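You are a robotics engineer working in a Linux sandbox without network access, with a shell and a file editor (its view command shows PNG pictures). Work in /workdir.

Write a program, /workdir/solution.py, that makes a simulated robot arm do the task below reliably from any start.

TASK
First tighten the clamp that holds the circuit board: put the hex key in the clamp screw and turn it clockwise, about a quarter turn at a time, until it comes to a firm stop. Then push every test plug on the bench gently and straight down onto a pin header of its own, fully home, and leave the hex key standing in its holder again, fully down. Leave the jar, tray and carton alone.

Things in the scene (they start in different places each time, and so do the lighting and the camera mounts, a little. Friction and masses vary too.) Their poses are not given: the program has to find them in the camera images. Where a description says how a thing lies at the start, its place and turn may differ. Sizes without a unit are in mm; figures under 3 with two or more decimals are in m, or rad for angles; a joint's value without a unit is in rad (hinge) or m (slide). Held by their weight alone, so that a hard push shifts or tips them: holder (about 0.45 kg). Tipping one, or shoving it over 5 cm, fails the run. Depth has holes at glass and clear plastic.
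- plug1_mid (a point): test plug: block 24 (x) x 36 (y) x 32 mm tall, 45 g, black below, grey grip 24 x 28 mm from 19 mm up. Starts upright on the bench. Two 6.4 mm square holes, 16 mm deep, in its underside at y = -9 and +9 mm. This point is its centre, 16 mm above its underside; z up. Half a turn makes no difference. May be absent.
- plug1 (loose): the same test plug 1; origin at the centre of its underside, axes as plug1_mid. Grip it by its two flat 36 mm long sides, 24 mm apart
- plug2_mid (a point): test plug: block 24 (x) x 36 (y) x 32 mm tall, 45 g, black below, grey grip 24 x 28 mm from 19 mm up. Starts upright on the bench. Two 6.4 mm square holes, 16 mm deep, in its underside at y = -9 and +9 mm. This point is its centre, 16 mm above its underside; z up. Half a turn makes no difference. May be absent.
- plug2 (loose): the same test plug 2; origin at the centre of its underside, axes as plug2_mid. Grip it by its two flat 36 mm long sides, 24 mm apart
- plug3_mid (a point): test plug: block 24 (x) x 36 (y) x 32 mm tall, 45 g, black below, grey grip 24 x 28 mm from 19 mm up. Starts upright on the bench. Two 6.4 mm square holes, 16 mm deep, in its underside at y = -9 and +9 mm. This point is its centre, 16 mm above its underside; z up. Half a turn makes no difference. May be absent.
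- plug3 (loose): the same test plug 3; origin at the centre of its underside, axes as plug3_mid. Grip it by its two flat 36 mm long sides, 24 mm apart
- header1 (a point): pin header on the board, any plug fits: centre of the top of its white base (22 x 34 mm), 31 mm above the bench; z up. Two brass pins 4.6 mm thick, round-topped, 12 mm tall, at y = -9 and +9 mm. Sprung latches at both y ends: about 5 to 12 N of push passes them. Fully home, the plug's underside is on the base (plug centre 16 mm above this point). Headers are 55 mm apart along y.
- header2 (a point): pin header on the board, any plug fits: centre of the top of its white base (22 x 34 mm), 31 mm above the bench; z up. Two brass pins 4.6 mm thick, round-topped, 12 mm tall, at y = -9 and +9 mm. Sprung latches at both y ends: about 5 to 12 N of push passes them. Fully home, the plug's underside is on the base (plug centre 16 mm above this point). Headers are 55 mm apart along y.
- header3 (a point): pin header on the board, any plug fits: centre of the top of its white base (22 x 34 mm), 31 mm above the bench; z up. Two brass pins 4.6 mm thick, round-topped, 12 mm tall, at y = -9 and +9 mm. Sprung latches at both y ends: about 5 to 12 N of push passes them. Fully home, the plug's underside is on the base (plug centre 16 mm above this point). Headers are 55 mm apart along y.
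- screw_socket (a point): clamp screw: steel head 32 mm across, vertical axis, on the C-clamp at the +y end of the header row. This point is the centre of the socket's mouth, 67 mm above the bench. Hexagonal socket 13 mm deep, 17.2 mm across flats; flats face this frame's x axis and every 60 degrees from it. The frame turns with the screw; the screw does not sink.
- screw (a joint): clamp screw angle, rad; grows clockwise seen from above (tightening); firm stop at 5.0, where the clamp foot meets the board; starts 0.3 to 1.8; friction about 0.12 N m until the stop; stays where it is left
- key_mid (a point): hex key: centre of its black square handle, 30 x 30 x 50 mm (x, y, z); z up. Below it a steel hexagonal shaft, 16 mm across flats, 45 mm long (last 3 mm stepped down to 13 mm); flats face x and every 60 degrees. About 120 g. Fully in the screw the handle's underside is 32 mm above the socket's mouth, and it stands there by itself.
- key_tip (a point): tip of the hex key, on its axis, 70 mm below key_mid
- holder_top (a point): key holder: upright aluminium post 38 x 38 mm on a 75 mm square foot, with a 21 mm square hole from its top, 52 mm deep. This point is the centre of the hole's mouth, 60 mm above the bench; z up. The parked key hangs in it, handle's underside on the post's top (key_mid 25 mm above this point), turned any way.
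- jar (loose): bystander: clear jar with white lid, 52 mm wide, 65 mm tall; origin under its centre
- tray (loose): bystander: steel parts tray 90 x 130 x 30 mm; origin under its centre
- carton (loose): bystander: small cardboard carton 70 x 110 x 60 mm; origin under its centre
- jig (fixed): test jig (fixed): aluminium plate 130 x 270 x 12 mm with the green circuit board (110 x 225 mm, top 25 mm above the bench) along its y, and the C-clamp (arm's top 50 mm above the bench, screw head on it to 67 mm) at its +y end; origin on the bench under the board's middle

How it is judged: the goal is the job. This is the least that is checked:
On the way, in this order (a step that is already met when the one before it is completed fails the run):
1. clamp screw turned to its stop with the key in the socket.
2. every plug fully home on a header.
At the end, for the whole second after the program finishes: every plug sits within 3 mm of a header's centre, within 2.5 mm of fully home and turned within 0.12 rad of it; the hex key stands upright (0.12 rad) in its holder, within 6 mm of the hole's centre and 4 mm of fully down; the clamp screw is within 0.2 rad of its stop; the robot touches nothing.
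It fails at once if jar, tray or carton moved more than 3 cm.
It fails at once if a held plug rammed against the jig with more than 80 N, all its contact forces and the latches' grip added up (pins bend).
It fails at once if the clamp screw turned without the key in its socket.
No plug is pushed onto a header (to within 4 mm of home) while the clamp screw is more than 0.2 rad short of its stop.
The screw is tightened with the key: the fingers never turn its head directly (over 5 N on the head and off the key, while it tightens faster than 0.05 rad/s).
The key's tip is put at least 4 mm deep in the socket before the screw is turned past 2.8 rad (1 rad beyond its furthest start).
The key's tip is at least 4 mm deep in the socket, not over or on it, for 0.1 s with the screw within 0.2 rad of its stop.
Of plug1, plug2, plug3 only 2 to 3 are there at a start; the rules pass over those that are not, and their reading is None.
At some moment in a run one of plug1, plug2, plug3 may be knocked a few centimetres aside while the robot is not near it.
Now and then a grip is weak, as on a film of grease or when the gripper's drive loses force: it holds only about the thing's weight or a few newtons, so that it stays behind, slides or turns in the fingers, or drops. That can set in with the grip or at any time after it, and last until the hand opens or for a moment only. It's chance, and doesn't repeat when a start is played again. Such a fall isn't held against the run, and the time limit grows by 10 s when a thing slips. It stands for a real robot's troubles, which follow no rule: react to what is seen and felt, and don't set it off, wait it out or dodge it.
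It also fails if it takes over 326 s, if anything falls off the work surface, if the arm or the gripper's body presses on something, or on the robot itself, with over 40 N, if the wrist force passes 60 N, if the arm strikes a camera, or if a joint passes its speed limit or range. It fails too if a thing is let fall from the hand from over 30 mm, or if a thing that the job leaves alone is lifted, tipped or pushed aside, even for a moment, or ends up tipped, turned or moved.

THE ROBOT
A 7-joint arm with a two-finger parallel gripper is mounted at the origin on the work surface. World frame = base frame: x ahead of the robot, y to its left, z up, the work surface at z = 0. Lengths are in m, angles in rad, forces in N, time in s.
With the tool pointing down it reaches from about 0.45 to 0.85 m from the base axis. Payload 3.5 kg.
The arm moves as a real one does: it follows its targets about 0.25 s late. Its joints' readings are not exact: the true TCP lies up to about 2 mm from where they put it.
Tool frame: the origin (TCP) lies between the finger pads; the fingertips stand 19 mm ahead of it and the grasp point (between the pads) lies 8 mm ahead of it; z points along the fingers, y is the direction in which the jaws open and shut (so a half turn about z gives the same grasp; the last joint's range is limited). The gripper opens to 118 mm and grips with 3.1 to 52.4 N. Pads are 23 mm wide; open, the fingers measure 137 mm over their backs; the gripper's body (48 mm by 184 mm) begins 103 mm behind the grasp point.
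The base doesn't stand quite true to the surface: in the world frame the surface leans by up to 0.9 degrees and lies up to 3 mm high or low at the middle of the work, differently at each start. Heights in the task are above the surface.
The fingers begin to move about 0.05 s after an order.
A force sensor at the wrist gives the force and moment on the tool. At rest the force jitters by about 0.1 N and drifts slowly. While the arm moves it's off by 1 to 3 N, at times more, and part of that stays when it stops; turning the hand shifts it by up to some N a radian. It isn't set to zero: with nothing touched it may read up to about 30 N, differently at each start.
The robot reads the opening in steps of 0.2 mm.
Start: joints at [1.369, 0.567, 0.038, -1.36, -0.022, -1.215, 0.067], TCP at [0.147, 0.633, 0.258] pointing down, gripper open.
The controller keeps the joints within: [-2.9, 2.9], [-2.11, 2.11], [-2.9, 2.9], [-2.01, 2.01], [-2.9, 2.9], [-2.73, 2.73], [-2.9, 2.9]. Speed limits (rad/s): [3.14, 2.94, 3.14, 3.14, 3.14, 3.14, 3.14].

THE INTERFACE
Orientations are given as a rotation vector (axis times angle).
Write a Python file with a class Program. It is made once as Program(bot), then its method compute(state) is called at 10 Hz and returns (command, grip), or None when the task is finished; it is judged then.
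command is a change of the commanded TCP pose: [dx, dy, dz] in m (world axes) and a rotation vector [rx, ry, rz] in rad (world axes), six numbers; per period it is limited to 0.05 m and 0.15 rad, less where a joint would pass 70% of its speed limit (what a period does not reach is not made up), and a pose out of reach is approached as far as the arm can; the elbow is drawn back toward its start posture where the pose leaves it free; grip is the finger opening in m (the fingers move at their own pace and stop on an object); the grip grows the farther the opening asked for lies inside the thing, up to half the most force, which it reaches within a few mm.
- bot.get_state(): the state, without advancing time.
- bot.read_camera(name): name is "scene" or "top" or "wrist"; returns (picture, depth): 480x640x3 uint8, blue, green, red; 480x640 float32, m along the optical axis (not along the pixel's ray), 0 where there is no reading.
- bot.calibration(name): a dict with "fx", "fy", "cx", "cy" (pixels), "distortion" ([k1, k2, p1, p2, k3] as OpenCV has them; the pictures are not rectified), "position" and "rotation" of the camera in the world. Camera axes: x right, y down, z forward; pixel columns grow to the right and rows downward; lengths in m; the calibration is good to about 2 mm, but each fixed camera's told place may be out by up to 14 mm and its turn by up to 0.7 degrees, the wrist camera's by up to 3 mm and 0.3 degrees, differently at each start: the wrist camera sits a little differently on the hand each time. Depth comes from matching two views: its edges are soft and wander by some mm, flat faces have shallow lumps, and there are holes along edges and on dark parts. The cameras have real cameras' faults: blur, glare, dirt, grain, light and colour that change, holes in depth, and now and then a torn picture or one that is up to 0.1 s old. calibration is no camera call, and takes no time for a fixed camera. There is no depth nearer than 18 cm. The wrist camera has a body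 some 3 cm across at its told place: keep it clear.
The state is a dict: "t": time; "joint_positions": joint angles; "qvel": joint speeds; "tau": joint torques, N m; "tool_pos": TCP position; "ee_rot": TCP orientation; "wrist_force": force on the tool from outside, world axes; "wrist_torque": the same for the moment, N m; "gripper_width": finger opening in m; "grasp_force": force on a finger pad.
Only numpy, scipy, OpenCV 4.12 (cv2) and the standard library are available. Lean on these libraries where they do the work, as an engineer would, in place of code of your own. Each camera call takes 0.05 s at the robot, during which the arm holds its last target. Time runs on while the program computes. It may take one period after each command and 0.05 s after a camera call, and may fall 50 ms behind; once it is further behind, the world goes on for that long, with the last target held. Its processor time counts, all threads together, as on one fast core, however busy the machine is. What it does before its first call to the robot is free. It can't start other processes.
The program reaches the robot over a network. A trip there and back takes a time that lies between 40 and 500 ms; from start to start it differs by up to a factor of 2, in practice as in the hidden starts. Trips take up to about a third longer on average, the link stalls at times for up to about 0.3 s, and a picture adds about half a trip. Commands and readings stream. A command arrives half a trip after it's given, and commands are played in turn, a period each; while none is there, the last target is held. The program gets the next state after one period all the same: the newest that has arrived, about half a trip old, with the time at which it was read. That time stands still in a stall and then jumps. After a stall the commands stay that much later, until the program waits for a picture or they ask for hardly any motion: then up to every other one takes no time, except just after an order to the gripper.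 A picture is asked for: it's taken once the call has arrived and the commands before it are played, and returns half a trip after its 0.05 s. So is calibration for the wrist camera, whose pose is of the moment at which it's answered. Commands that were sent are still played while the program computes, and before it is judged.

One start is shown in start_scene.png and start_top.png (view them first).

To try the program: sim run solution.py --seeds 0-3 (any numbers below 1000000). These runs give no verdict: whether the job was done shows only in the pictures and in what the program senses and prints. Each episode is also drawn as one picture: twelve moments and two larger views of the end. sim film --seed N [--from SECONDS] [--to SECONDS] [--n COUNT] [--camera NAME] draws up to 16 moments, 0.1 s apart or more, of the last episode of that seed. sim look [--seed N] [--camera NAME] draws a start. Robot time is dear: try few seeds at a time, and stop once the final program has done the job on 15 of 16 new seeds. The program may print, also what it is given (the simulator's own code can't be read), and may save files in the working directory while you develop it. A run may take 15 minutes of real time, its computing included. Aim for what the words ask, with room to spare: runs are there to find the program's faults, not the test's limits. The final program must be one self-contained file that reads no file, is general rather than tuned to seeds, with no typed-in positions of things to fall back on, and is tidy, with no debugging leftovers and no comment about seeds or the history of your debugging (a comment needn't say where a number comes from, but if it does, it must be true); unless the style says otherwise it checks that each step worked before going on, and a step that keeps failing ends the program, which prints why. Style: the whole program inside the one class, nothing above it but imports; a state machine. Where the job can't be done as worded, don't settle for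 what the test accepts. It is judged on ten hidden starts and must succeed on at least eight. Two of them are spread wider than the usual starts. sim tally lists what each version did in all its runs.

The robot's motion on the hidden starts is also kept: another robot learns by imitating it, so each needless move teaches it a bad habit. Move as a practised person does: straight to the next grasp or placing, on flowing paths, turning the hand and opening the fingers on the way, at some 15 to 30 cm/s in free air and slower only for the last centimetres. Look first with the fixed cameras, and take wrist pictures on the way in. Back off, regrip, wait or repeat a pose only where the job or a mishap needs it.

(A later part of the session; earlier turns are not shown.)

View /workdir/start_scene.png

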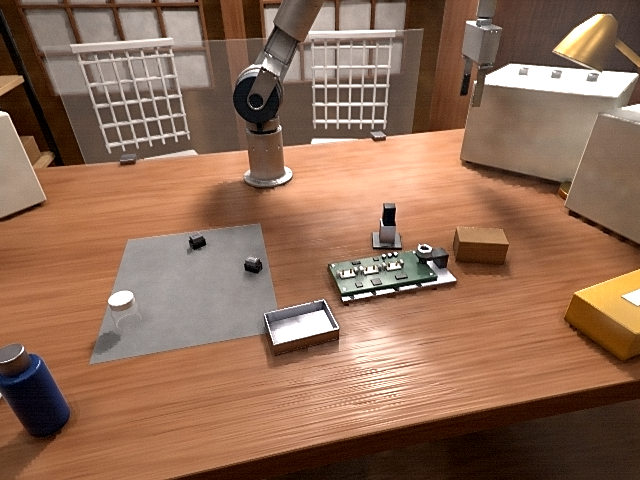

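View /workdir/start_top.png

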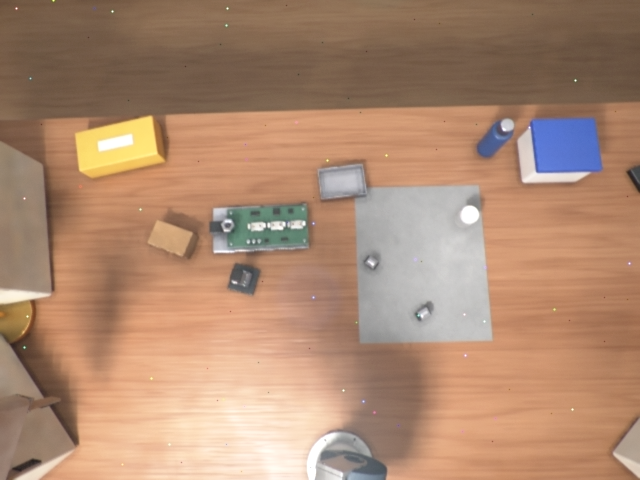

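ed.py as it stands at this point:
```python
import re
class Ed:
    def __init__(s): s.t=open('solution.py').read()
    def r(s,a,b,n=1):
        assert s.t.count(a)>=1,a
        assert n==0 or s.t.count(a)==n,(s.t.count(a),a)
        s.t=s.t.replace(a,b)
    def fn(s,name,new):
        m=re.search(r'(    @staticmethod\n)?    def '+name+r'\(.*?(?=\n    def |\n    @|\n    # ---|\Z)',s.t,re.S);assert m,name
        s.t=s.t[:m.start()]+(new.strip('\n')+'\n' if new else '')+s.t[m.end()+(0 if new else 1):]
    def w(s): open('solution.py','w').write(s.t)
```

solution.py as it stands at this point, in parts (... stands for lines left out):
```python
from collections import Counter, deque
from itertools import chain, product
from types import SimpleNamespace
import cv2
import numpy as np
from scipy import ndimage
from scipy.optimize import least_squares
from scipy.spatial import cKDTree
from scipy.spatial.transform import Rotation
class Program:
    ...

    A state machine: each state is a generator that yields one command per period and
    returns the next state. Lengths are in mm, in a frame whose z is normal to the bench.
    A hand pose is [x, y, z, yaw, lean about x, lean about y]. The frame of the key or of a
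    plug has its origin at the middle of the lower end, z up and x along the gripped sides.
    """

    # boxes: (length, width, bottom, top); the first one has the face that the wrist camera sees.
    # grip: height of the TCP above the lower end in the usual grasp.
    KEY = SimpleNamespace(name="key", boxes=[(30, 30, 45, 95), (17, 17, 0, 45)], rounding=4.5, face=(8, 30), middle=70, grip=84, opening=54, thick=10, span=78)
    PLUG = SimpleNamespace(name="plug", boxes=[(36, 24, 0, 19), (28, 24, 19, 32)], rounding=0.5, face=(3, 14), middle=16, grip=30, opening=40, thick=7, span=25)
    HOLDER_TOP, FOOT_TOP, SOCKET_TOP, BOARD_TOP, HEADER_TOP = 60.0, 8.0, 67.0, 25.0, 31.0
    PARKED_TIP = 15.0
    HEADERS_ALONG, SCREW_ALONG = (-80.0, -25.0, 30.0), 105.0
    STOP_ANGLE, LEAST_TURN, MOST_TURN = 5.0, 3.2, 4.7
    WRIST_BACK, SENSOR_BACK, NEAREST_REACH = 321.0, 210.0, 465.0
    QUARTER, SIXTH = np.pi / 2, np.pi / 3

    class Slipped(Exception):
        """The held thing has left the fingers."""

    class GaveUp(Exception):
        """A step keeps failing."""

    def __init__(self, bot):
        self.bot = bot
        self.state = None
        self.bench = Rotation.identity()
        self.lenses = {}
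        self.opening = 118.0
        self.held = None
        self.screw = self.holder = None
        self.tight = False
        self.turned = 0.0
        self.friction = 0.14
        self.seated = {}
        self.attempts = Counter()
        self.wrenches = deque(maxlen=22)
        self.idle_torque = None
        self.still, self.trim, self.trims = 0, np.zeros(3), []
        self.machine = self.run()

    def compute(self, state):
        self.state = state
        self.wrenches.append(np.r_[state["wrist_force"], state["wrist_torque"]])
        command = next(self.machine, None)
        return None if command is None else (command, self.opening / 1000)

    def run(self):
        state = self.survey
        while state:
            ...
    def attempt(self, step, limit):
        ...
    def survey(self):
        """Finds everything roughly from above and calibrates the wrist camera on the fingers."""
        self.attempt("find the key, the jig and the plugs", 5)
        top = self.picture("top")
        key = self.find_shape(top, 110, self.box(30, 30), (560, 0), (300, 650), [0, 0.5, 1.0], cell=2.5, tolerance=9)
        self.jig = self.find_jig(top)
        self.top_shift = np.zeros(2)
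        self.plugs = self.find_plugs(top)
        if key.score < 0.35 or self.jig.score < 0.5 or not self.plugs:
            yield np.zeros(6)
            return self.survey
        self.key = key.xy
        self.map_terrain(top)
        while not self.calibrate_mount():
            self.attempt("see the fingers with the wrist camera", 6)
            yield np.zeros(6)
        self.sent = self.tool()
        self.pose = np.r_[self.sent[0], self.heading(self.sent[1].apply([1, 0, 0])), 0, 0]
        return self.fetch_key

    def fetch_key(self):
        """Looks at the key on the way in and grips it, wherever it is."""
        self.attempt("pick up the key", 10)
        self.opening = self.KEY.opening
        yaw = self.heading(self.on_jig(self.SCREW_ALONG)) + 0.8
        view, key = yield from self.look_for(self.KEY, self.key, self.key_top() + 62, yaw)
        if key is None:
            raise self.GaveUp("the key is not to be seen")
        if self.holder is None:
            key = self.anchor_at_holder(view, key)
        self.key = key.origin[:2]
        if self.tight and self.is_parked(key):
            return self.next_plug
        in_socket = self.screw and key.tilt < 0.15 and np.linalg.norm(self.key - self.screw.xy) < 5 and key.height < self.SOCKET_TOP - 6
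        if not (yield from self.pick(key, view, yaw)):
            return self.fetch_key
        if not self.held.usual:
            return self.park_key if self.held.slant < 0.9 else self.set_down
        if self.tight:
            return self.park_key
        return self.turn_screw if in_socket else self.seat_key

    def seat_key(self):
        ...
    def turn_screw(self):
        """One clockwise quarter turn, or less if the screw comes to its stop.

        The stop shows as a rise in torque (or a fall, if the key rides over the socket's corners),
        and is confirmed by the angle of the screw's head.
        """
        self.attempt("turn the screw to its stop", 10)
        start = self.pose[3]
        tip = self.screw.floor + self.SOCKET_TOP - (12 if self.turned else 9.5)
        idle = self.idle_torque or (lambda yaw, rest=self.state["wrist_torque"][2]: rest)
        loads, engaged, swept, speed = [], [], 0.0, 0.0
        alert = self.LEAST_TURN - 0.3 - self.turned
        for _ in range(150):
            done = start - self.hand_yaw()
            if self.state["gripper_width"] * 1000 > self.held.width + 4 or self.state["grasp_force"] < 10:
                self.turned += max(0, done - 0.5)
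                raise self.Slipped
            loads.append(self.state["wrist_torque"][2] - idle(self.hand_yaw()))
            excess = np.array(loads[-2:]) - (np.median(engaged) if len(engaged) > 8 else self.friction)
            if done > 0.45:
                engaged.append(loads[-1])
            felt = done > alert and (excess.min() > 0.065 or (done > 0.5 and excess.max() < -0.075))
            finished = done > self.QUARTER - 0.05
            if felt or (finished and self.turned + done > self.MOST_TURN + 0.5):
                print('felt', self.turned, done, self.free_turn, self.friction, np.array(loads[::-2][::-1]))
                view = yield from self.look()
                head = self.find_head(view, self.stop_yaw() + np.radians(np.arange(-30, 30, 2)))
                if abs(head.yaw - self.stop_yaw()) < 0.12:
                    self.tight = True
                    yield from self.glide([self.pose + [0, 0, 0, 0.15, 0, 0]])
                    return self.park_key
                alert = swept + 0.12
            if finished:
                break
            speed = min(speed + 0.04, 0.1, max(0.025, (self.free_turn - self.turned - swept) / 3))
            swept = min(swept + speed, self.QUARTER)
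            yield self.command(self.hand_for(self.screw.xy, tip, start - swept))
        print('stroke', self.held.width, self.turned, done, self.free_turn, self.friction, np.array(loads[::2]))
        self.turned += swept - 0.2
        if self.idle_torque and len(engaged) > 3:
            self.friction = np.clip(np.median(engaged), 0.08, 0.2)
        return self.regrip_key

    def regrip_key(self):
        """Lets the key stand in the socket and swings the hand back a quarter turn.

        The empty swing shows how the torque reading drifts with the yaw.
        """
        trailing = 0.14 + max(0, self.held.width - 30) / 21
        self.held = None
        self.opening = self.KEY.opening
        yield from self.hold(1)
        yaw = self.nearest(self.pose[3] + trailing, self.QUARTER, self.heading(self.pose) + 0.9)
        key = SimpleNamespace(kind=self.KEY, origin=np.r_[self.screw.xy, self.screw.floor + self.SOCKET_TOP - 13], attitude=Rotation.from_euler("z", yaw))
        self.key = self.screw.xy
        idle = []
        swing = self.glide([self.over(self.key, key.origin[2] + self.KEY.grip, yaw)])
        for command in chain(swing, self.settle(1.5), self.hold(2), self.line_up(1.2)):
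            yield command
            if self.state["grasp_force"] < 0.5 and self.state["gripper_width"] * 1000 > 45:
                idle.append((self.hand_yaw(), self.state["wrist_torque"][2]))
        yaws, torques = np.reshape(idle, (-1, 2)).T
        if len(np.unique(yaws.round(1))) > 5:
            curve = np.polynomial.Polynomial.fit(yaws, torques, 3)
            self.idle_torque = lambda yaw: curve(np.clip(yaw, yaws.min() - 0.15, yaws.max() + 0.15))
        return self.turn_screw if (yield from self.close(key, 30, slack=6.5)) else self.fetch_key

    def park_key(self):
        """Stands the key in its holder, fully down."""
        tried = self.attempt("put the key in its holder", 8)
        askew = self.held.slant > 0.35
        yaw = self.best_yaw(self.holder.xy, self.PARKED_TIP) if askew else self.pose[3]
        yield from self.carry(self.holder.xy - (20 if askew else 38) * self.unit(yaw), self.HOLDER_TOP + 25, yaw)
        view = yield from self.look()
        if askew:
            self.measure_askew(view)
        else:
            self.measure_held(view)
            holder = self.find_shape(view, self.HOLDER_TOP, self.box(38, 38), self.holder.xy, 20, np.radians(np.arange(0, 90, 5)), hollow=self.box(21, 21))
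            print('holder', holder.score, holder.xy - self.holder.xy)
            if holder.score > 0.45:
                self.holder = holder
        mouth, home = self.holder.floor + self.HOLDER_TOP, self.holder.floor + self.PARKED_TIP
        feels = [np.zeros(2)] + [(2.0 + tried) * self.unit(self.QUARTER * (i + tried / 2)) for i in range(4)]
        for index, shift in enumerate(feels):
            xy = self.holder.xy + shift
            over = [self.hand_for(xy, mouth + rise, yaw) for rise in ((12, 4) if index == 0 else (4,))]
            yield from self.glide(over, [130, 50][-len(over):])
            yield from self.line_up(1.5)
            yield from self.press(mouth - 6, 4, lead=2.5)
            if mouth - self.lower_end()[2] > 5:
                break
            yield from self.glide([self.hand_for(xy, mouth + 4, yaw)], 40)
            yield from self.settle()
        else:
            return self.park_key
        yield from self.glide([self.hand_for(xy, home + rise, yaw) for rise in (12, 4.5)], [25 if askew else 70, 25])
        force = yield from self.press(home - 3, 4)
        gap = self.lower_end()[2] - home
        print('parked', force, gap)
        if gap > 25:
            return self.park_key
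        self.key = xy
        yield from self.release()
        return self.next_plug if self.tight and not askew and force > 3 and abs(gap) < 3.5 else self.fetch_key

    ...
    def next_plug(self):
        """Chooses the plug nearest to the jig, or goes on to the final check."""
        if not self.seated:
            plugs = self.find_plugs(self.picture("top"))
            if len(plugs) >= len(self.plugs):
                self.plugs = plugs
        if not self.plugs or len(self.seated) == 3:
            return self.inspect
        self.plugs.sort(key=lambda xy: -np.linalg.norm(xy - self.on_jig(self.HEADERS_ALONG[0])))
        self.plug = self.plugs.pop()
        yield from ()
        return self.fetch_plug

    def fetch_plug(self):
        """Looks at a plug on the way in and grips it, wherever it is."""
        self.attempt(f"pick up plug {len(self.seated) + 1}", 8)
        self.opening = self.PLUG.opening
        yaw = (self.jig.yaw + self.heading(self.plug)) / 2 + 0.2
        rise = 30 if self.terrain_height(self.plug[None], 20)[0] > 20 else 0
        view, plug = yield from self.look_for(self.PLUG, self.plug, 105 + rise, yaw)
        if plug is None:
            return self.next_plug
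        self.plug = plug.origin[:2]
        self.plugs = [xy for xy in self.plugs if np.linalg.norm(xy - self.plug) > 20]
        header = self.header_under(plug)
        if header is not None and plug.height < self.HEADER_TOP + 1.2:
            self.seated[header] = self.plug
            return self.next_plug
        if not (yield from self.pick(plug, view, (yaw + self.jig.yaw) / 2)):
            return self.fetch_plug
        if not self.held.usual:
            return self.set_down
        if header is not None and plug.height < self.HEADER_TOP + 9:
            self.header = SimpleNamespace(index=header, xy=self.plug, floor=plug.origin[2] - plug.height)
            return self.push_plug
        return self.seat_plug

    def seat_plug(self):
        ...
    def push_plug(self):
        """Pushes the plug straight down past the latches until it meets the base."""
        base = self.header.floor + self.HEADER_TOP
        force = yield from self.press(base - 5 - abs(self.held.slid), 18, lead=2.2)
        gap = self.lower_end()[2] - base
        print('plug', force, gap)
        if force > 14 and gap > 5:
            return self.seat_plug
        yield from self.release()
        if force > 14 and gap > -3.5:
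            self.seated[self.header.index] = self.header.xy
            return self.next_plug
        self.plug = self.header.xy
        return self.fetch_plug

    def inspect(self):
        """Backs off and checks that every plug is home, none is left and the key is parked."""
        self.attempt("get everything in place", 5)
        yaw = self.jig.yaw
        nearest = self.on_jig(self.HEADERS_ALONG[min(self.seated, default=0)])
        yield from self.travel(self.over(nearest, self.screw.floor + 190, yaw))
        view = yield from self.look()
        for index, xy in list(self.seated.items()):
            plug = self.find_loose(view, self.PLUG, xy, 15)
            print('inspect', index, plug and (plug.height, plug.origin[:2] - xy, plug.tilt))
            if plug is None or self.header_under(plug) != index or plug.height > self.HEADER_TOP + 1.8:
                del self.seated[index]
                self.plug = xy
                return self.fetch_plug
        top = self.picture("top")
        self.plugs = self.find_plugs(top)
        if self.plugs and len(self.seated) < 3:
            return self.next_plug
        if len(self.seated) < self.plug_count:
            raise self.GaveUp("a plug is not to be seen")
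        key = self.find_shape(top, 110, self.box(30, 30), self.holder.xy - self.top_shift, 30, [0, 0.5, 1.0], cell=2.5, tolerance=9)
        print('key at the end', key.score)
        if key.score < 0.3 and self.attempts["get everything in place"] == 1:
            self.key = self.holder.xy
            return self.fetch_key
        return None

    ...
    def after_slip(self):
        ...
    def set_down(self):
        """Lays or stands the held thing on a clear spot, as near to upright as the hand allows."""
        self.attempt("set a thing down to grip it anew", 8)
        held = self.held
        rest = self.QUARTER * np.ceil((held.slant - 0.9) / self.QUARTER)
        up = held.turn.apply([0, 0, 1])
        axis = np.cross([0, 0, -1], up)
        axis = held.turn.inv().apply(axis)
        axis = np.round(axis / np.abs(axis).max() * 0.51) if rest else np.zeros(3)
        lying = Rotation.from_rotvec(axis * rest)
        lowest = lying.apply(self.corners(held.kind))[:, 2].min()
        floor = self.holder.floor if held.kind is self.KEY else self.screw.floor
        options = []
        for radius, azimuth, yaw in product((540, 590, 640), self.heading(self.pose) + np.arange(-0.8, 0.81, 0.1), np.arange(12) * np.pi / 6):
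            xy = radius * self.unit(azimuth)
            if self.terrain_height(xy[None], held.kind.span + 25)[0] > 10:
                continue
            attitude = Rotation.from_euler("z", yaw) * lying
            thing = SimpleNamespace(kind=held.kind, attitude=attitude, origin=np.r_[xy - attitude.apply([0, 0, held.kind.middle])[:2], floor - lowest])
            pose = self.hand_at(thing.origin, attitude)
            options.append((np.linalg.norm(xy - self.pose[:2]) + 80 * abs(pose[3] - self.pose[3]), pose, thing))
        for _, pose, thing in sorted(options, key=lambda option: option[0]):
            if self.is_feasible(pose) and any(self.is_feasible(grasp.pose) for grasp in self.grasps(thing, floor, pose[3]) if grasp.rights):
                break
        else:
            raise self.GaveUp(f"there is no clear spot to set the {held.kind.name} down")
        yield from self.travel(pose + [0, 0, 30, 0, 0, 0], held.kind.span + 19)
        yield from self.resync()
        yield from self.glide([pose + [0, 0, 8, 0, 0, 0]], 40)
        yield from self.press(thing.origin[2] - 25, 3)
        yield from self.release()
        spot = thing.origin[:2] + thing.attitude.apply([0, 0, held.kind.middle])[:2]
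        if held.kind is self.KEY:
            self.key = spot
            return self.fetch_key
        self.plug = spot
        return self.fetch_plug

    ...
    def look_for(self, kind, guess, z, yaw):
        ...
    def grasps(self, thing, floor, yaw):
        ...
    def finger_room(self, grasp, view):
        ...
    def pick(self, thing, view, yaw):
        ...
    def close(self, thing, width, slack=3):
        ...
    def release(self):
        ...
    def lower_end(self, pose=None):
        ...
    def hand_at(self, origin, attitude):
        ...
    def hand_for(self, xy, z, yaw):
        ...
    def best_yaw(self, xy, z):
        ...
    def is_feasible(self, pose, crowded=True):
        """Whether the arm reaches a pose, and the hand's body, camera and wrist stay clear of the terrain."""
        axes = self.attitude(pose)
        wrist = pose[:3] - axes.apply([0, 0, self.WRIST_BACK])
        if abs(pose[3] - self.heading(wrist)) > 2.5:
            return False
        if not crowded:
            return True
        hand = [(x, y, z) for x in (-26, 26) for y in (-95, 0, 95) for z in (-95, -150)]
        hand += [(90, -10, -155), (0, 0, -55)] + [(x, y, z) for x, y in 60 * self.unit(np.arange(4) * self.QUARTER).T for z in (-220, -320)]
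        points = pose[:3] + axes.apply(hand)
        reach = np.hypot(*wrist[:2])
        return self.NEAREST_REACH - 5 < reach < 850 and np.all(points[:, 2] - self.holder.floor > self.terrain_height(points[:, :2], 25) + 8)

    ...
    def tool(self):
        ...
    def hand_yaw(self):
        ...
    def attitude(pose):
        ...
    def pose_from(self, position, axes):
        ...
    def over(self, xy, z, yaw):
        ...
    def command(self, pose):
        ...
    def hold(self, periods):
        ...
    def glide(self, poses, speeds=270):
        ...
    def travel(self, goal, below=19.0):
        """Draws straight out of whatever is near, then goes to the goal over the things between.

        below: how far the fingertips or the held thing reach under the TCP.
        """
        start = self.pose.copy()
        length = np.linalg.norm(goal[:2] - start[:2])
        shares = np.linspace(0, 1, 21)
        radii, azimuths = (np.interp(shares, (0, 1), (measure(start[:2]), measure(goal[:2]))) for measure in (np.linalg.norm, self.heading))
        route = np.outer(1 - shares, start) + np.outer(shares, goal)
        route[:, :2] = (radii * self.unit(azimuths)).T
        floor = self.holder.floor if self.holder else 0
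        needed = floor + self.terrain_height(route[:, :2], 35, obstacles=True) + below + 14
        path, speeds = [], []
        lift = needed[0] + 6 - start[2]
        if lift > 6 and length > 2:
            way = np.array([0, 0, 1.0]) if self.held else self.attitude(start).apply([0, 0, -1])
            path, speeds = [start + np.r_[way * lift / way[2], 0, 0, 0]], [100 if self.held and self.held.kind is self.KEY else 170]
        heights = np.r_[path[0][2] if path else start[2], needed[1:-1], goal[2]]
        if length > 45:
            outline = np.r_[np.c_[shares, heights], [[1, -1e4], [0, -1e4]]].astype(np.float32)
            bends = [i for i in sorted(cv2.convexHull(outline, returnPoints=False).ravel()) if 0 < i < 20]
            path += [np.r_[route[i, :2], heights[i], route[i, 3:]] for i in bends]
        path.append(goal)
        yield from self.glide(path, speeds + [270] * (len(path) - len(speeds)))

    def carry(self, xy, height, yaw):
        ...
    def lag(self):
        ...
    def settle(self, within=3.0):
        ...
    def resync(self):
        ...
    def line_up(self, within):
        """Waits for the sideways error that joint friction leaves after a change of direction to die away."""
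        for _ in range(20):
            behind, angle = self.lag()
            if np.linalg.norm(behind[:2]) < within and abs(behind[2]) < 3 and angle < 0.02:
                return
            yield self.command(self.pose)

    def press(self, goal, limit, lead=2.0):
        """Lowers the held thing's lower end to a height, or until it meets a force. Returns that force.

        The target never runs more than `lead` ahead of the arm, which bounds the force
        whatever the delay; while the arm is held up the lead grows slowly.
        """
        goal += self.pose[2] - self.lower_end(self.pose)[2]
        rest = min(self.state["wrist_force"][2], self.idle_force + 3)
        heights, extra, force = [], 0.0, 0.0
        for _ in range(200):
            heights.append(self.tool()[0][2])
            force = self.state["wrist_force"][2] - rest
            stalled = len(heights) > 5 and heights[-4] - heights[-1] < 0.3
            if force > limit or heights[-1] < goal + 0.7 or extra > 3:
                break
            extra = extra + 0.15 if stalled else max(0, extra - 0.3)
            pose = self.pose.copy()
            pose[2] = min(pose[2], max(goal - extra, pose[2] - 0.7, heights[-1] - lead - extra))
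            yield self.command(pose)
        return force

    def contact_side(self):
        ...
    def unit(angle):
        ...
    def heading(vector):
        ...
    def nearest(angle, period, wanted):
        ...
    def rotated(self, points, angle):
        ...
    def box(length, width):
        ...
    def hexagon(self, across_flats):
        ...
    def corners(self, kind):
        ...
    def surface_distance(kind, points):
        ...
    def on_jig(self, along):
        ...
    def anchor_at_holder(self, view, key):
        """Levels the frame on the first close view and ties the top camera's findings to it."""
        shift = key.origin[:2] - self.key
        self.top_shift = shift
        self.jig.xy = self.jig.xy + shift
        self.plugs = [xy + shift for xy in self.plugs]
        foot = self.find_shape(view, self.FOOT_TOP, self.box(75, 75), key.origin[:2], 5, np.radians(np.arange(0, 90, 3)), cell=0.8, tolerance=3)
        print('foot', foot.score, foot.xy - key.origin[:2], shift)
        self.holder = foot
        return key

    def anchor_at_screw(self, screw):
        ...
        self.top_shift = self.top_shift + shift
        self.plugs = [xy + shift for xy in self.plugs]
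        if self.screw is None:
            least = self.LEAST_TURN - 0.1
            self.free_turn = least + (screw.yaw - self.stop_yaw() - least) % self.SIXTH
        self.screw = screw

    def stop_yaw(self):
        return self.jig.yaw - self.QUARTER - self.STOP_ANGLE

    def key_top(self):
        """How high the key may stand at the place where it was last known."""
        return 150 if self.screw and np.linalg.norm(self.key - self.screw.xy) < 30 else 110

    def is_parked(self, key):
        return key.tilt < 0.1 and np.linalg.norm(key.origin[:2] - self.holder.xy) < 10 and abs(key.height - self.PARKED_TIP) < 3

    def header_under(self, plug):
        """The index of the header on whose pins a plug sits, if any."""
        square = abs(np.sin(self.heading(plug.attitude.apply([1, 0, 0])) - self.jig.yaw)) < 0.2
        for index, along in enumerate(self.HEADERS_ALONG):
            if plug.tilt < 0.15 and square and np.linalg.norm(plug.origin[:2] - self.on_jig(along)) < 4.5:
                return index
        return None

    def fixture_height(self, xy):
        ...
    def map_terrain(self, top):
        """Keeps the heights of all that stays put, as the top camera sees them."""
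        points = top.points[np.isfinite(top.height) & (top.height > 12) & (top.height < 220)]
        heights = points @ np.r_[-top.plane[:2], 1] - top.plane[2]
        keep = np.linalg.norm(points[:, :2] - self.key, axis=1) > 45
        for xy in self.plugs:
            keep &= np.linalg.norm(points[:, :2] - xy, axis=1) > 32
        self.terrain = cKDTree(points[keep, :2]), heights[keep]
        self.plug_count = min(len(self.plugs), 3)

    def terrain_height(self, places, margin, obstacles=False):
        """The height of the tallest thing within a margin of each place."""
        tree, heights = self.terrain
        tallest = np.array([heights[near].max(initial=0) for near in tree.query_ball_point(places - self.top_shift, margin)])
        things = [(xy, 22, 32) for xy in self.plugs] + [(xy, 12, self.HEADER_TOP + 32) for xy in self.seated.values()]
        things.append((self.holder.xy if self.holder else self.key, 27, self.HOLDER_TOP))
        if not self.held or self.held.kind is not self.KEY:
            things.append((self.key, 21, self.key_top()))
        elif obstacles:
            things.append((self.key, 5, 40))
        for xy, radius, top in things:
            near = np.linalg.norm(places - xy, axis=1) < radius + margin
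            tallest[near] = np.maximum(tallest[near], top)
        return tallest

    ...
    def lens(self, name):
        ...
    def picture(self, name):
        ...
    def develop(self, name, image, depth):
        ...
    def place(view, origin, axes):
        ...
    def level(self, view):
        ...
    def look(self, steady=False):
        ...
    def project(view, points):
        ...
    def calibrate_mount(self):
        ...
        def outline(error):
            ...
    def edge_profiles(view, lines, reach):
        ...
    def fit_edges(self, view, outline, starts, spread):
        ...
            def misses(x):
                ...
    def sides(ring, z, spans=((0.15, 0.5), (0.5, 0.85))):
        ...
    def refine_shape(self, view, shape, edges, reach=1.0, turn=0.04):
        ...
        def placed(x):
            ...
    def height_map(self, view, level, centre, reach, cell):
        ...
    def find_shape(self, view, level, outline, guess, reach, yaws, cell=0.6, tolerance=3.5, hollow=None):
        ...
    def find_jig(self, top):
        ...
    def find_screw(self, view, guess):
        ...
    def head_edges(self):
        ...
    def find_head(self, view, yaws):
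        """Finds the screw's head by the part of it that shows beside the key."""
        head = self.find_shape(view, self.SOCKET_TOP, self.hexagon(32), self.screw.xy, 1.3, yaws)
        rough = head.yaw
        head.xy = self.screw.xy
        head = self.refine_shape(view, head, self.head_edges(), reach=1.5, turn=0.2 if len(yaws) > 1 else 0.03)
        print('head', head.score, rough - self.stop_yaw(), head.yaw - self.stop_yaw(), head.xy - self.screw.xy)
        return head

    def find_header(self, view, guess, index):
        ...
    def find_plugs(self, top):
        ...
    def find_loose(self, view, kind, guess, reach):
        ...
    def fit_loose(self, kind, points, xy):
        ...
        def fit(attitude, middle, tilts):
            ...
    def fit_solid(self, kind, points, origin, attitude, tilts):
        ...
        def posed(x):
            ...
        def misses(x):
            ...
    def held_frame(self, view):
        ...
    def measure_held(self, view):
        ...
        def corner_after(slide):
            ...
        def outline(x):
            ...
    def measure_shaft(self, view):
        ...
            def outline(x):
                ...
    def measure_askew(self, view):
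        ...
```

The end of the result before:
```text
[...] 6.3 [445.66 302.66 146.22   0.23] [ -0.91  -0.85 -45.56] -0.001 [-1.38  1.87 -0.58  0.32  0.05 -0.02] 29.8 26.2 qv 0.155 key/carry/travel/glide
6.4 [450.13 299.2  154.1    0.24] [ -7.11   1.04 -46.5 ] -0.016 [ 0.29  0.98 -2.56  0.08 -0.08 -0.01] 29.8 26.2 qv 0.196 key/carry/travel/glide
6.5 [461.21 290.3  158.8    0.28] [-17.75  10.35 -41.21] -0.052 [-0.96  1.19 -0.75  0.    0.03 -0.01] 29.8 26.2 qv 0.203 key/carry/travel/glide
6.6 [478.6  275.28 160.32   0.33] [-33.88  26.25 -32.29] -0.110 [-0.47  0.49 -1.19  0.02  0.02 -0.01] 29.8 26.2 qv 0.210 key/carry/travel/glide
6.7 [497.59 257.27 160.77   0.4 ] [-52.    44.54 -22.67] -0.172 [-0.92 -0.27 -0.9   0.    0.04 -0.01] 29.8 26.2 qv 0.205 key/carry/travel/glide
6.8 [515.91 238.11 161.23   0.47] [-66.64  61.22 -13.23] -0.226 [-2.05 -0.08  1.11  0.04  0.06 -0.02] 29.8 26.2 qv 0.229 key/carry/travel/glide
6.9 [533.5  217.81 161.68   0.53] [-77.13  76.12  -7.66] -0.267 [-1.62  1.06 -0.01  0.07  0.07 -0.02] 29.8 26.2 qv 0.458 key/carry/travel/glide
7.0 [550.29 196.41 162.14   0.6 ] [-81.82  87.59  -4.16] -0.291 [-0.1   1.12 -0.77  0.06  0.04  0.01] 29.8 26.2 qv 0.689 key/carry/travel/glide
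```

```bash
cd /workdir && cp solution.py debug_version.py && sim run --help | head -30; cat off.py; awk 'length>135{print FILENAME":"FNR": "length}' solution.py | wc -l; awk 'length>135{print FNR": "$0}' solution.py
```

```text
usage: sim run [-h] [--seeds SEEDS] [--film] program

positional arguments:
  program

options:
  -h, --help     show this help message and exit
  --seeds SEEDS
  --film
import pickle,numpy as np,cv2,glob,time
from types import SimpleNamespace
from scipy.spatial.transform import Rotation
import solution
np.set_printoptions(precision=2,suppress=True,linewidth=200)
D0=pickle.load(open('d/s0.pkl','rb'))
class Bot:
    def __init__(s,D): s.D=D
    def get_state(s): return s.D['st']
    def calibration(s,n): return s.D[n][1]
    def read_camera(s,n): return s.D[n][0]
def load(tag):
    f=open(f'd/{tag}.pkl','rb');o={'L':[],'V':[]}
    while True:
        try: x=pickle.load(f)
        except Exception: break
        if len(x)==3: return x
        o[x[0]].append(x[1])
    return o['L'],o['V'],None
_P=solution.Program(Bot(D0));_L={n:_P.lens(n) for n in ('top','wrist','scene')}
def view(v):
    P=solution.Program(Bot(D0));P.__dict__.update(v['me'])
    l=SimpleNamespace(**vars(_L[v['name']]));l.position=v['pos'];l.attitude=v['att'];P.lenses={v['name']:l};P.bench=v['bench']
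    if getattr(P,'held',None): P.held=SimpleNamespace(**vars(P.held));P.held.kind=P.KEY if P.held.kind.name=='key' else P.PLUG
    pass;P.state=v['state']
    return P,P.develop(v['name'],v['image'],v['depth'])
def grid(ims,n,fn='o.png'):
    ims=list(ims)+[ims[0]*0]*(-len(ims)%n)
    cv2.imwrite(fn,np.vstack([np.hstack(ims[i:i+n]) for i in range(0,len(ims),n)]))
if __name__=='__main__':
    for i in range(12):
        P=solution.Program(Bot(pickle.load(open(f'd/s{i}.pkl','rb'))));t=time.process_time();next(P.survey());print(time.process_time()-t)
26
24:     KEY = SimpleNamespace(name="key", boxes=[(30, 30, 45, 95), (17, 17, 0, 45)], rounding=4.5, face=(8, 30), middle=70, grip=84, opening=54, thick=10, span=78)
25:     PLUG = SimpleNamespace(name="plug", boxes=[(36, 24, 0, 19), (28, 24, 19, 32)], rounding=0.5, face=(3, 14), middle=16, grip=30, opening=40, thick=7, span=25)
117:         in_socket = self.screw and key.tilt < 0.15 and np.linalg.norm(self.key - self.screw.xy) < 5 and key.height < self.SOCKET_TOP - 6
223:         key = SimpleNamespace(kind=self.KEY, origin=np.r_[self.screw.xy, self.screw.floor + self.SOCKET_TOP - 13], attitude=Rotation.from_euler("z", yaw))
248:             holder = self.find_shape(view, self.HOLDER_TOP, self.box(38, 38), self.holder.xy, 20, np.radians(np.arange(0, 90, 5)), hollow=self.box(21, 21))
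405:         for radius, azimuth, yaw in product((540, 590, 640), self.heading(self.pose) + np.arange(-0.8, 0.81, 0.1), np.arange(12) * np.pi / 6):
410:             thing = SimpleNamespace(kind=held.kind, attitude=attitude, origin=np.r_[xy - attitude.apply([0, 0, held.kind.middle])[:2], floor - lowest])
414:             if self.is_feasible(pose) and any(self.is_feasible(grasp.pose) for grasp in self.grasps(thing, floor, pose[3]) if grasp.rights):
456:             turned = SimpleNamespace(kind=kind, origin=thing.origin, attitude=attitude if kind is self.KEY or quarter % 2 == 0 else thing.attitude)
458:                 pose = self.over(thing.origin[:2] + up[:2] * kind.grip, thing.origin[2] + kind.grip, self.nearest(self.heading(attitude.apply([1, 0, 0])), 2 * np.pi, yaw))
461:                 found.append(SimpleNamespace(pose=pose, thing=turned, width=width, usual=usual, rights=usual, rank=(0 if usual else 20) + abs(pose[3] - yaw)))
476:                 tips = max(8.0, (support + 3 + 11.5 * abs(np.sin(lean)) + (width / 2 + 17) * abs(closing[2]) - middle[2]) / -approach[2] + 19)
479:                 found.append(SimpleNamespace(pose=pose, thing=turned, width=width, usual=False, rights=rights, rank=(0 if rights else 10) + 8 * abs(closing[2]) + width / 12 + abs(pose[3] - yaw) / 3))
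539:         self.held = SimpleNamespace(kind=thing.kind, turn=squared, offset=middle - squared.apply([0, 0, thing.kind.middle]), width=gap, usual=True, slid=0.0)
581:         hand += [(90, -10, -155), (0, 0, -55)] + [(x, y, z) for x, y in 60 * self.unit(np.arange(4) * self.QUARTER).T for z in (-220, -320)]
584:         return self.NEAREST_REACH - 5 < reach < 850 and np.all(points[:, 2] - self.holder.floor > self.terrain_height(points[:, :2], 25) + 8)
635:         times = np.max([np.linalg.norm(moves[:, :3], axis=1) / speeds, np.abs(moves[:, 3]) / 1.2, np.linalg.norm(moves[:, 4:], axis=1) / 0.6], axis=0)
651:         radii, azimuths = (np.interp(shares, (0, 1), (measure(start[:2]), measure(goal[:2]))) for measure in (np.linalg.norm, self.heading))
781:         foot = self.find_shape(view, self.FOOT_TOP, self.box(75, 75), key.origin[:2], 5, np.radians(np.arange(0, 90, 3)), cell=0.8, tolerance=3)
821:         height[np.linalg.norm(xy - (self.holder.xy if self.holder else self.key), axis=1) < (30 if self.holder else 70)] = self.HOLDER_TOP + 4
863:             self.lenses[name] = SimpleNamespace(matrix=matrix, maps=maps, rays=rays.astype(np.float32), position=position, attitude=attitude)
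992:             best = least_squares(lambda x: np.r_[misses(x) * weights, (x - centre) / spread], best, loss="soft_l1", x_scale=spread, max_nfev=8).x
1048:             rings = [np.round((self.rotated(ring, yaw) / cell + half) * 16).astype(np.int32) for ring in (outline, hollow) if ring is not None]
1063:         ends = [np.nan_to_num(self.height_map(top, 55, jig.xy + side * self.SCREW_ALONG * self.unit(jig.yaw), 8, 2)[2]).mean() for side in (1, -1)]
1117:             if 300 < blob.sum() * cell ** 2 < 2200 and 26 < np.percentile(np.nan_to_num(height[window][blob]), 85) < 44 and np.hypot(*xy) < 850:
1187:         return SimpleNamespace(kind=kind, origin=origin, attitude=turn, middle=origin + up * kind.middle, tilt=np.arccos(np.clip(up[2], -1, 1)),
```

```bash
cd /workdir && cat > chk.py <<'E'
from off import *
import sys,io,contextlib
for tag in sys.argv[1:]:
    L,V,_=load(tag)
    out=[]
    for v in V:
        if v['name']=='wrist' and v['me'].get('tight') and not v['where'].startswith('fetch_key'):
            P,w=view(v)
            px=P.project(w,np.r_[P.screw.xy,P.screw.floor+67])
            if not(40<px[0]<600 and 30<px[1]<330): continue
            with contextlib.redirect_stdout(io.StringIO()): s=P.find_screw(w,P.screw.xy)
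            if s: out.append((v['where'].split('/')[0],round(float(P.nearest(s.yaw-P.stop_yaw(),P.SIXTH,0)),3),round(s.score,2)))
    print(tag,out)
E
python3 chk.py g_0 g_1 g_2 g_3 e_0 e_1 e_2 e_3 e_4 e_5 e_6 e_7
```

```text
g_0 []
g_1 []
g_2 []
g_3 []
e_0 []
e_1 []
e_2 []
e_3 []
e_4 []
e_5 []
e_6 [('park_key', -0.011, 0.75), ('fetch_plug', -0.009, 0.75)]
e_7 [('park_key', 0.098, 0.77)]
```

```bash
cd /workdir && cat > tidy.py <<'E'
import re
from ed import Ed
s=open('solution.py').read()
s=re.sub(r"(?m)^ *print\('.*\n","",s)
open('solution.py','w').write(s)
e=Ed()
e.r('''    # boxes: (length, width, bottom, top); the first one has the face that the wrist camera sees.
    # grip: height of the TCP above the lower end in the usual grasp.
    KEY = SimpleNamespace(name="key", boxes=[(30, 30, 45, 95), (17, 17, 0, 45)], rounding=4.5, face=(8, 30), middle=70, grip=84, opening=54, thick=10, span=78)
    PLUG = SimpleNamespace(name="plug", boxes=[(36, 24, 0, 19), (28, 24, 19, 32)], rounding=0.5, face=(3, 14), middle=16, grip=30, opening=40, thick=7, span=25)
    HOLDER_TOP, FOOT_TOP, SOCKET_TOP, BOARD_TOP, HEADER_TOP = 60.0, 8.0, 67.0, 25.0, 31.0
    PARKED_TIP = 15.0
    HEADERS_ALONG, SCREW_ALONG = (-80.0, -25.0, 30.0), 105.0
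    STOP_ANGLE, LEAST_TURN, MOST_TURN = 5.0, 3.2, 4.7
    WRIST_BACK, SENSOR_BACK, NEAREST_REACH = 321.0, 210.0, 465.0
''','''    # boxes: (length, width, bottom, top); the first one has the face that the wrist camera sees when held.
    # face: the band of that face that is measured. grip: height of the TCP above the lower end in the usual grasp.
    # thick: half the least width seen from above. span: how far the thing reaches from its middle.
    KEY = SimpleNamespace(name="key", boxes=[(30, 30, 45, 95), (17, 17, 0, 45)], rounding=4.5, face=(8, 30),
                          middle=70, grip=84, opening=54, thick=10, span=78)
    PLUG = SimpleNamespace(name="plug", boxes=[(36, 24, 0, 19), (28, 24, 19, 32)], rounding=0.5, face=(3, 14),
                           middle=16, grip=30, opening=40, thick=7, span=25)
    # Heights above the bench.
    HOLDER_TOP, FOOT_TOP, PARKED_TIP, SOCKET_TOP, BOARD_TOP, HEADER_TOP = 60.0, 8.0, 15.0, 67.0, 25.0, 31.0
    # The jig's layout, along the board from its middle.
    HEADERS_ALONG, SCREW_ALONG = (-80.0, -25.0, 30.0), 105.0
    # The screw's angle at its stop, and how far from there it may start.
    STOP_ANGLE, LEAST_TURN, MOST_TURN = 5.0, 3.2, 4.7
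    # How far the wrist and the force sensor lie behind the TCP, and the least radius the wrist is sent to.
    WRIST_BACK, SENSOR_BACK, NEAREST_REACH = 321.0, 210.0, 465.0
''')
e.r("    # thick: half the least width seen from above. span:","    # thick: least half-width of its blob seen from above. span:")
e.fn('__init__','''    def __init__(self, bot):
        self.bot = bot
        self.state = None
        self.machine = self.run()
        self.attempts = Counter()
        # The robot.
        self.bench = Rotation.identity()
        self.lenses = {}
        self.pose = self.sent = self.held = None
        self.opening = 118.0
        self.still, self.trim, self.trims = 0, np.zeros(3), []
        self.wrenches = deque(maxlen=22)
        self.idle_force, self.idle_torque = 0.0, None
        # What is known of the bench.
        self.terrain, self.top_shift = None, np.zeros(2)
        self.jig = self.screw = self.header = self.holder = self.key = self.plug = None
        self.plugs, self.plug_count = [], 0
        # How far the job has come.
        self.turned, self.free_turn, self.friction = 0.0, 0.0, 0.14
        self.tight = self.key_seen_parked = False
        self.seated = {}
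''')
e.r('''        self.top_shift = np.zeros(2)
        self.plugs = self.find_plugs(top)
        if key.score''','''        self.plugs = self.find_plugs(top)
        if key.score''')
e.r('''        self.key = key.xy
        self.map_terrain(top)
''','''        self.key, self.plug_count = key.xy, min(len(self.plugs), 3)
        self.map_terrain(top)
''')
e.r('''        self.terrain = cKDTree(points[keep, :2]), heights[keep]
        self.plug_count = min(len(self.plugs), 3)
''','''        self.terrain = cKDTree(points[keep, :2]), heights[keep]
''')
e.r("            key = self.anchor_at_holder(view, key)","            self.anchor_at_holder(view, key)")
e.r('''        if self.tight and self.is_parked(key):
            return self.next_plug
        in_socket = self.screw and key.tilt < 0.15 and np.linalg.norm(self.key - self.screw.xy) < 5 and key.height < self.SOCKET_TOP - 6
''','''        self.key_seen_parked = self.tight and self.is_parked(key)
        if self.key_seen_parked:
            return self.next_plug
''')
e.r("        return self.turn_screw if in_socket else self.seat_key","        return self.turn_screw if self.is_in_socket(key) else self.seat_key")
e.r('''    def header_under(self''','''    def is_in_socket(self, key):
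        near = self.screw and np.linalg.norm(key.origin[:2] - self.screw.xy) < 5
        return near and key.tilt < 0.15 and key.height < self.SOCKET_TOP - 6

    def header_under(self''')
e.r('''        key = SimpleNamespace(kind=self.KEY, origin=np.r_[self.screw.xy, self.screw.floor + self.SOCKET_TOP - 13], attitude=Rotation.from_euler("z", yaw))
''','''        tip = np.r_[self.screw.xy, self.screw.floor + self.SOCKET_TOP - 13]
        key = SimpleNamespace(kind=self.KEY, origin=tip, attitude=Rotation.from_euler("z", yaw))
''')
e.r("key.origin[2] + self.KEY.grip, yaw)])\n        for command","tip[2] + self.KEY.grip, yaw)])\n        for command")
e.r('''            holder = self.find_shape(view, self.HOLDER_TOP, self.box(38, 38), self.holder.xy, 20, np.radians(np.arange(0, 90, 5)), hollow=self.box(21, 21))
''','''            yaws = np.radians(np.arange(0, 90, 5))
            holder = self.find_shape(view, self.HOLDER_TOP, self.box(38, 38), self.holder.xy, 20, yaws, hollow=self.box(21, 21))
''')
e.r('''        return self.next_plug if self.tight and not askew and force > 3 and abs(gap) < 3.5 else self.fetch_key''',
'''        felt_home = not askew and force > 3 and abs(gap) < 3.5
        return self.next_plug if self.tight and felt_home else self.fetch_key''')
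e.r('''"""Chooses the plug nearest to the jig, or goes on to the final check."""''','''"""Chooses the plug nearest to the jig and returns the state that fetches it, or the final check."""''')
e.r("        yield from ()\n","")
e.r("return self.next_plug\n","return self.next_plug()\n",0)
e.r("return self.next_plug if","return self.next_plug() if")
e.r("18, lead=2.2)","16, lead=2.2, firm=base)")
e.r('''        if force > 14 and gap > 5:''','''        if force > 13 and gap > 5:''')
e.r('''        if force > 14 and gap > -3.5:''','''        if force > 13 and gap > -3.5:''')
e.r("def press(self, goal, limit, lead=2.0):","def press(self, goal, limit, lead=2.0, firm=-np.inf):")
e.r('''        whatever the delay; while the arm is held up the lead grows slowly.
''','''        whatever the delay; while the arm is held up the lead grows slowly. It shortens
        just above `firm`, the height at which a hard stop is expected.
''')
e.r('''            pose = self.pose.copy()
            pose[2] = min(pose[2], max(goal - extra, pose[2] - 0.7, heights[-1] - lead - extra))''','''            ahead = np.interp(self.lower_end()[2] - firm, (1.5, 4), (1.5, lead)) + extra
            pose = self.pose.copy()
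            pose[2] = min(pose[2], max(goal - extra, pose[2] - 0.7, heights[-1] - ahead))''')
e.r('''        if key.score < 0.3 and self.attempts["get everything in place"] == 1:''','''        if key.score < 0.3 and not self.key_seen_parked:''')
e.r('''        for radius, azimuth, yaw in product((540, 590, 640), self.heading(self.pose) + np.arange(-0.8, 0.81, 0.1), np.arange(12) * np.pi / 6):
''','''        azimuths = self.heading(self.pose) + np.arange(-0.8, 0.81, 0.1)
        for radius, azimuth, yaw in product((540, 590, 640), azimuths, np.arange(12) * np.pi / 6):
''')
e.r('''            thing = SimpleNamespace(kind=held.kind, attitude=attitude, origin=np.r_[xy - attitude.apply([0, 0, held.kind.middle])[:2], floor - lowest])
            pose = self.hand_at(thing.origin, attitude)
''','''            origin = np.r_[xy - attitude.apply([0, 0, held.kind.middle])[:2], floor - lowest]
            thing = SimpleNamespace(kind=held.kind, attitude=attitude, origin=origin)
            pose = self.hand_at(origin, attitude)
''')
e.r('''            if self.is_feasible(pose) and any(self.is_feasible(grasp.pose) for grasp in self.grasps(thing, floor, pose[3]) if grasp.rights):
''','''            if not self.is_feasible(pose):
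                continue
            if any(grasp.rights and self.is_feasible(grasp.pose) for grasp in self.grasps(thing, floor, pose[3])):
''')
e.r('''        up = held.turn.apply([0, 0, 1])
        axis = np.cross([0, 0, -1], up)
        axis = held.turn.inv().apply(axis)
''','''        axis = held.turn.inv().apply(np.cross([0, 0, -1], held.turn.apply([0, 0, 1])))
''')
e.r('''            turned = SimpleNamespace(kind=kind, origin=thing.origin, attitude=attitude if kind is self.KEY or quarter % 2 == 0 else thing.attitude)
''','''            alike = kind is self.KEY or quarter % 2 == 0
            turned = SimpleNamespace(kind=kind, origin=thing.origin, attitude=attitude if alike else thing.attitude)
''')
e.r('''                pose = self.over(thing.origin[:2] + up[:2] * kind.grip, thing.origin[2] + kind.grip, self.nearest(self.heading(attitude.apply([1, 0, 0])), 2 * np.pi, yaw))
''','''                facing = self.nearest(self.heading(attitude.apply([1, 0, 0])), 2 * np.pi, yaw)
                pose = self.over(thing.origin[:2] + up[:2] * kind.grip, thing.origin[2] + kind.grip, facing)
''')
e.r('''                found.append(SimpleNamespace(pose=pose, thing=turned, width=width, usual=usual, rights=usual, rank=(0 if usual else 20) + abs(pose[3] - yaw)))
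''','''                rank = (0 if usual else 20) + abs(pose[3] - yaw)
                found.append(SimpleNamespace(pose=pose, thing=turned, width=width, usual=usual, rights=usual, rank=rank))
''')
e.r('''                tips = max(8.0, (support + 3 + 11.5 * abs(np.sin(lean)) + (width / 2 + 17) * abs(closing[2]) - middle[2]) / -approach[2] + 19)
                pose = self.pose_from(middle - approach * min(tips, 22), axes)
                rights = lean != 0
                found.append(SimpleNamespace(pose=pose, thing=turned, width=width, usual=False, rights=rights, rank=(0 if rights else 10) + 8 * abs(closing[2]) + width / 12 + abs(pose[3] - yaw) / 3))
''','''                tips = support + 3 + 11.5 * abs(np.sin(lean)) + (width / 2 + 17) * abs(closing[2])
                back = np.clip((tips - middle[2]) / -approach[2] + 19, 8, 22)
                pose = self.pose_from(middle - approach * back, axes)
                rights = lean != 0
                rank = (0 if rights else 10) + 8 * abs(closing[2]) + width / 12 + abs(pose[3] - yaw) / 3
                found.append(SimpleNamespace(pose=pose, thing=turned, width=width, usual=False, rights=rights, rank=rank))
''')
e.r('''        self.held = SimpleNamespace(kind=thing.kind, turn=squared, offset=middle - squared.apply([0, 0, thing.kind.middle]), width=gap, usual=True, slid=0.0)
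''','''        offset = middle - squared.apply([0, 0, thing.kind.middle])
        self.held = SimpleNamespace(kind=thing.kind, turn=squared, offset=offset, width=gap, usual=True, slid=0.0)
''')
e.r('''        hand = [(x, y, z) for x in (-26, 26) for y in (-95, 0, 95) for z in (-95, -150)]
        hand += [(90, -10, -155), (0, 0, -55)] + [(x, y, z) for x, y in 60 * self.unit(np.arange(4) * self.QUARTER).T for z in (-220, -320)]
        points = pose[:3] + axes.apply(hand)
        reach = np.hypot(*wrist[:2])
        return self.NEAREST_REACH - 5 < reach < 850 and np.all(points[:, 2] - self.holder.floor > self.terrain_height(points[:, :2], 25) + 8)
''','''        body = [*product((-26, 26), (-95, 0, 95), (-95, -150)), (0, 0, -55)]
        camera = [(90, -10, -155)]
        joint = [(x, y, z) for x, y in 60 * self.unit(np.arange(4) * self.QUARTER).T for z in (-220, -320)]
        points = pose[:3] + axes.apply(body + camera + joint)
        clear = np.all(points[:, 2] - self.holder.floor > self.terrain_height(points[:, :2], 25) + 8)
        return clear and self.NEAREST_REACH - 5 < np.hypot(*wrist[:2]) < 850
''')
e.r('''        times = np.max([np.linalg.norm(moves[:, :3], axis=1) / speeds, np.abs(moves[:, 3]) / 1.2, np.linalg.norm(moves[:, 4:], axis=1) / 0.6], axis=0)
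''','''        shifts, turns, leans = (np.linalg.norm(part, axis=1) for part in np.split(moves, [3, 4], axis=1))
        times = np.max([shifts / speeds, turns / 1.2, leans / 0.6], axis=0)
''')
e.r('''        radii, azimuths = (np.interp(shares, (0, 1), (measure(start[:2]), measure(goal[:2]))) for measure in (np.linalg.norm, self.heading))
''','''        radii = np.linspace(np.hypot(*start[:2]), np.hypot(*goal[:2]), 21)
        azimuths = np.linspace(self.heading(start), self.heading(goal), 21)
''')
e.r(", 35, obstacles=True)",", 35)")
e.r(", margin, obstacles=False)",", margin)")
e.r('''        elif obstacles:
            things.append((self.key, 5, 40))
''','')
e.r('''"""Levels the frame on the first close view and ties the top camera's findings to it."""''','''"""Ties the top camera's findings to the first close view of the key, and finds the holder's foot."""''')
e.r('''        foot = self.find_shape(view, self.FOOT_TOP, self.box(75, 75), key.origin[:2], 5, np.radians(np.arange(0, 90, 3)), cell=0.8, tolerance=3)
        self.holder = foot
        return key
''','''        yaws = np.radians(np.arange(0, 90, 3))
        self.holder = self.find_shape(view, self.FOOT_TOP, self.box(75, 75), key.origin[:2], 5, yaws, cell=0.8, tolerance=3)
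''')
e.r('''        height[np.linalg.norm(xy - (self.holder.xy if self.holder else self.key), axis=1) < (30 if self.holder else 70)] = self.HOLDER_TOP + 4
''','''        post, radius = (self.holder.xy, 30) if self.holder else (self.key, 70)
        height[np.linalg.norm(xy - post, axis=1) < radius] = self.HOLDER_TOP + 4
''')
e.r('''            self.lenses[name] = SimpleNamespace(matrix=matrix, maps=maps, rays=rays.astype(np.float32), position=position, attitude=attitude)
''','''            self.lenses[name] = SimpleNamespace(matrix=matrix, maps=maps, rays=rays.astype(np.float32),
                                                position=position, attitude=attitude)
''')
e.r('''            best = least_squares(lambda x: np.r_[misses(x) * weights, (x - centre) / spread], best, loss="soft_l1", x_scale=spread, max_nfev=8).x
''','''            best = least_squares(lambda x: np.r_[misses(x) * weights, (x - centre) / spread], best,
                                 loss="soft_l1", x_scale=spread, max_nfev=8).x
''')
e.r('''            rings = [np.round((self.rotated(ring, yaw) / cell + half) * 16).astype(np.int32) for ring in (outline, hollow) if ring is not None]
            cv2.fillPoly(face, rings, 1, shift=4)
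''','''            rings = [self.rotated(ring, yaw) / cell + half for ring in (outline, hollow) if ring is not None]
            cv2.fillPoly(face, [np.round(ring * 16).astype(np.int32) for ring in rings], 1, shift=4)
''')
e.r('''        ends = [np.nan_to_num(self.height_map(top, 55, jig.xy + side * self.SCREW_ALONG * self.unit(jig.yaw), 8, 2)[2]).mean() for side in (1, -1)]
        jig.yaw = self.nearest(jig.yaw + np.pi * np.argmax(ends), 2 * np.pi, self.QUARTER)
''','''        ends = [jig.xy + side * self.SCREW_ALONG * self.unit(jig.yaw) for side in (1, -1)]
        heights = [np.nan_to_num(self.height_map(top, 55, end, 8, 2)[2]).mean() for end in ends]
        jig.yaw = self.nearest(jig.yaw + np.pi * np.argmax(heights), 2 * np.pi, self.QUARTER)
''')
e.r('''            if 300 < blob.sum() * cell ** 2 < 2200 and 26 < np.percentile(np.nan_to_num(height[window][blob]), 85) < 44 and np.hypot(*xy) < 850:
''','''            tall = np.percentile(np.nan_to_num(height[window][blob]), 85)
            if 300 < blob.sum() * cell ** 2 < 2200 and 26 < tall < 44 and np.hypot(*xy) < 850:
''')
e.r('''middle=origin + up * kind.middle, tilt=np.arccos(np.clip(up[2], -1, 1)),
                               cost=fit.cost / len(points), share''','''middle=origin + up * kind.middle,
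                               tilt=np.arccos(np.clip(up[2], -1, 1)), cost=fit.cost / len(points), share''')
e.r("        rough = head.yaw\n","")
e.fn('find_head','''    def find_head(self, view):
        """Finds the screw's head by the part of it that shows beside the key."""
        yaws = self.stop_yaw() + np.radians(np.arange(-30, 30, 2))
        head = self.find_shape(view, self.SOCKET_TOP, self.hexagon(32), self.screw.xy, 1.3, yaws)
        head.xy = self.screw.xy
        return self.refine_shape(view, head, self.head_edges(), reach=1.5, turn=0.2)
''')
e.r('''                head = self.find_head(view, self.stop_yaw() + np.radians(np.arange(-30, 30, 2)))
                if abs(head.yaw - self.stop_yaw()) < 0.12:''','''                if abs(self.find_head(view).yaw - self.stop_yaw()) < 0.12:''')
e.r('''    def stop_yaw(self):
''','''    def stop_yaw(self):
        """Where the flats of the screw's head face when it is at its stop."""
''')
e.w()
E
python3 tidy.py && python3 -m pyflakes solution.py; grep -n "print(" solution.py; awk 'length>135{print FNR": "$0}' solution.py; python3 -c "import solution"; grep -n "next_plug" solution.py
```

```text
81:                print(f"Stopped: {reason}")
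83:        print("Done: clamp tight, key parked, all plugs home.")
383:        print(f"The {kind.name} slipped at {self.state['t']:.1f} s.")
1196:                                tilt=np.arccos(np.clip(up[2], -1, 1)), cost=fit.cost / len(points), share=np.mean(np.abs(fit.fun) < 1.5))
126:            return self.next_plug()
279:        return self.next_plug() if self.tight and felt_home else self.fetch_key
283:    def next_plug(self):
303:            return self.next_plug()
309:            return self.next_plug()
349:            return self.next_plug()
369:            return self.next_plug()
```

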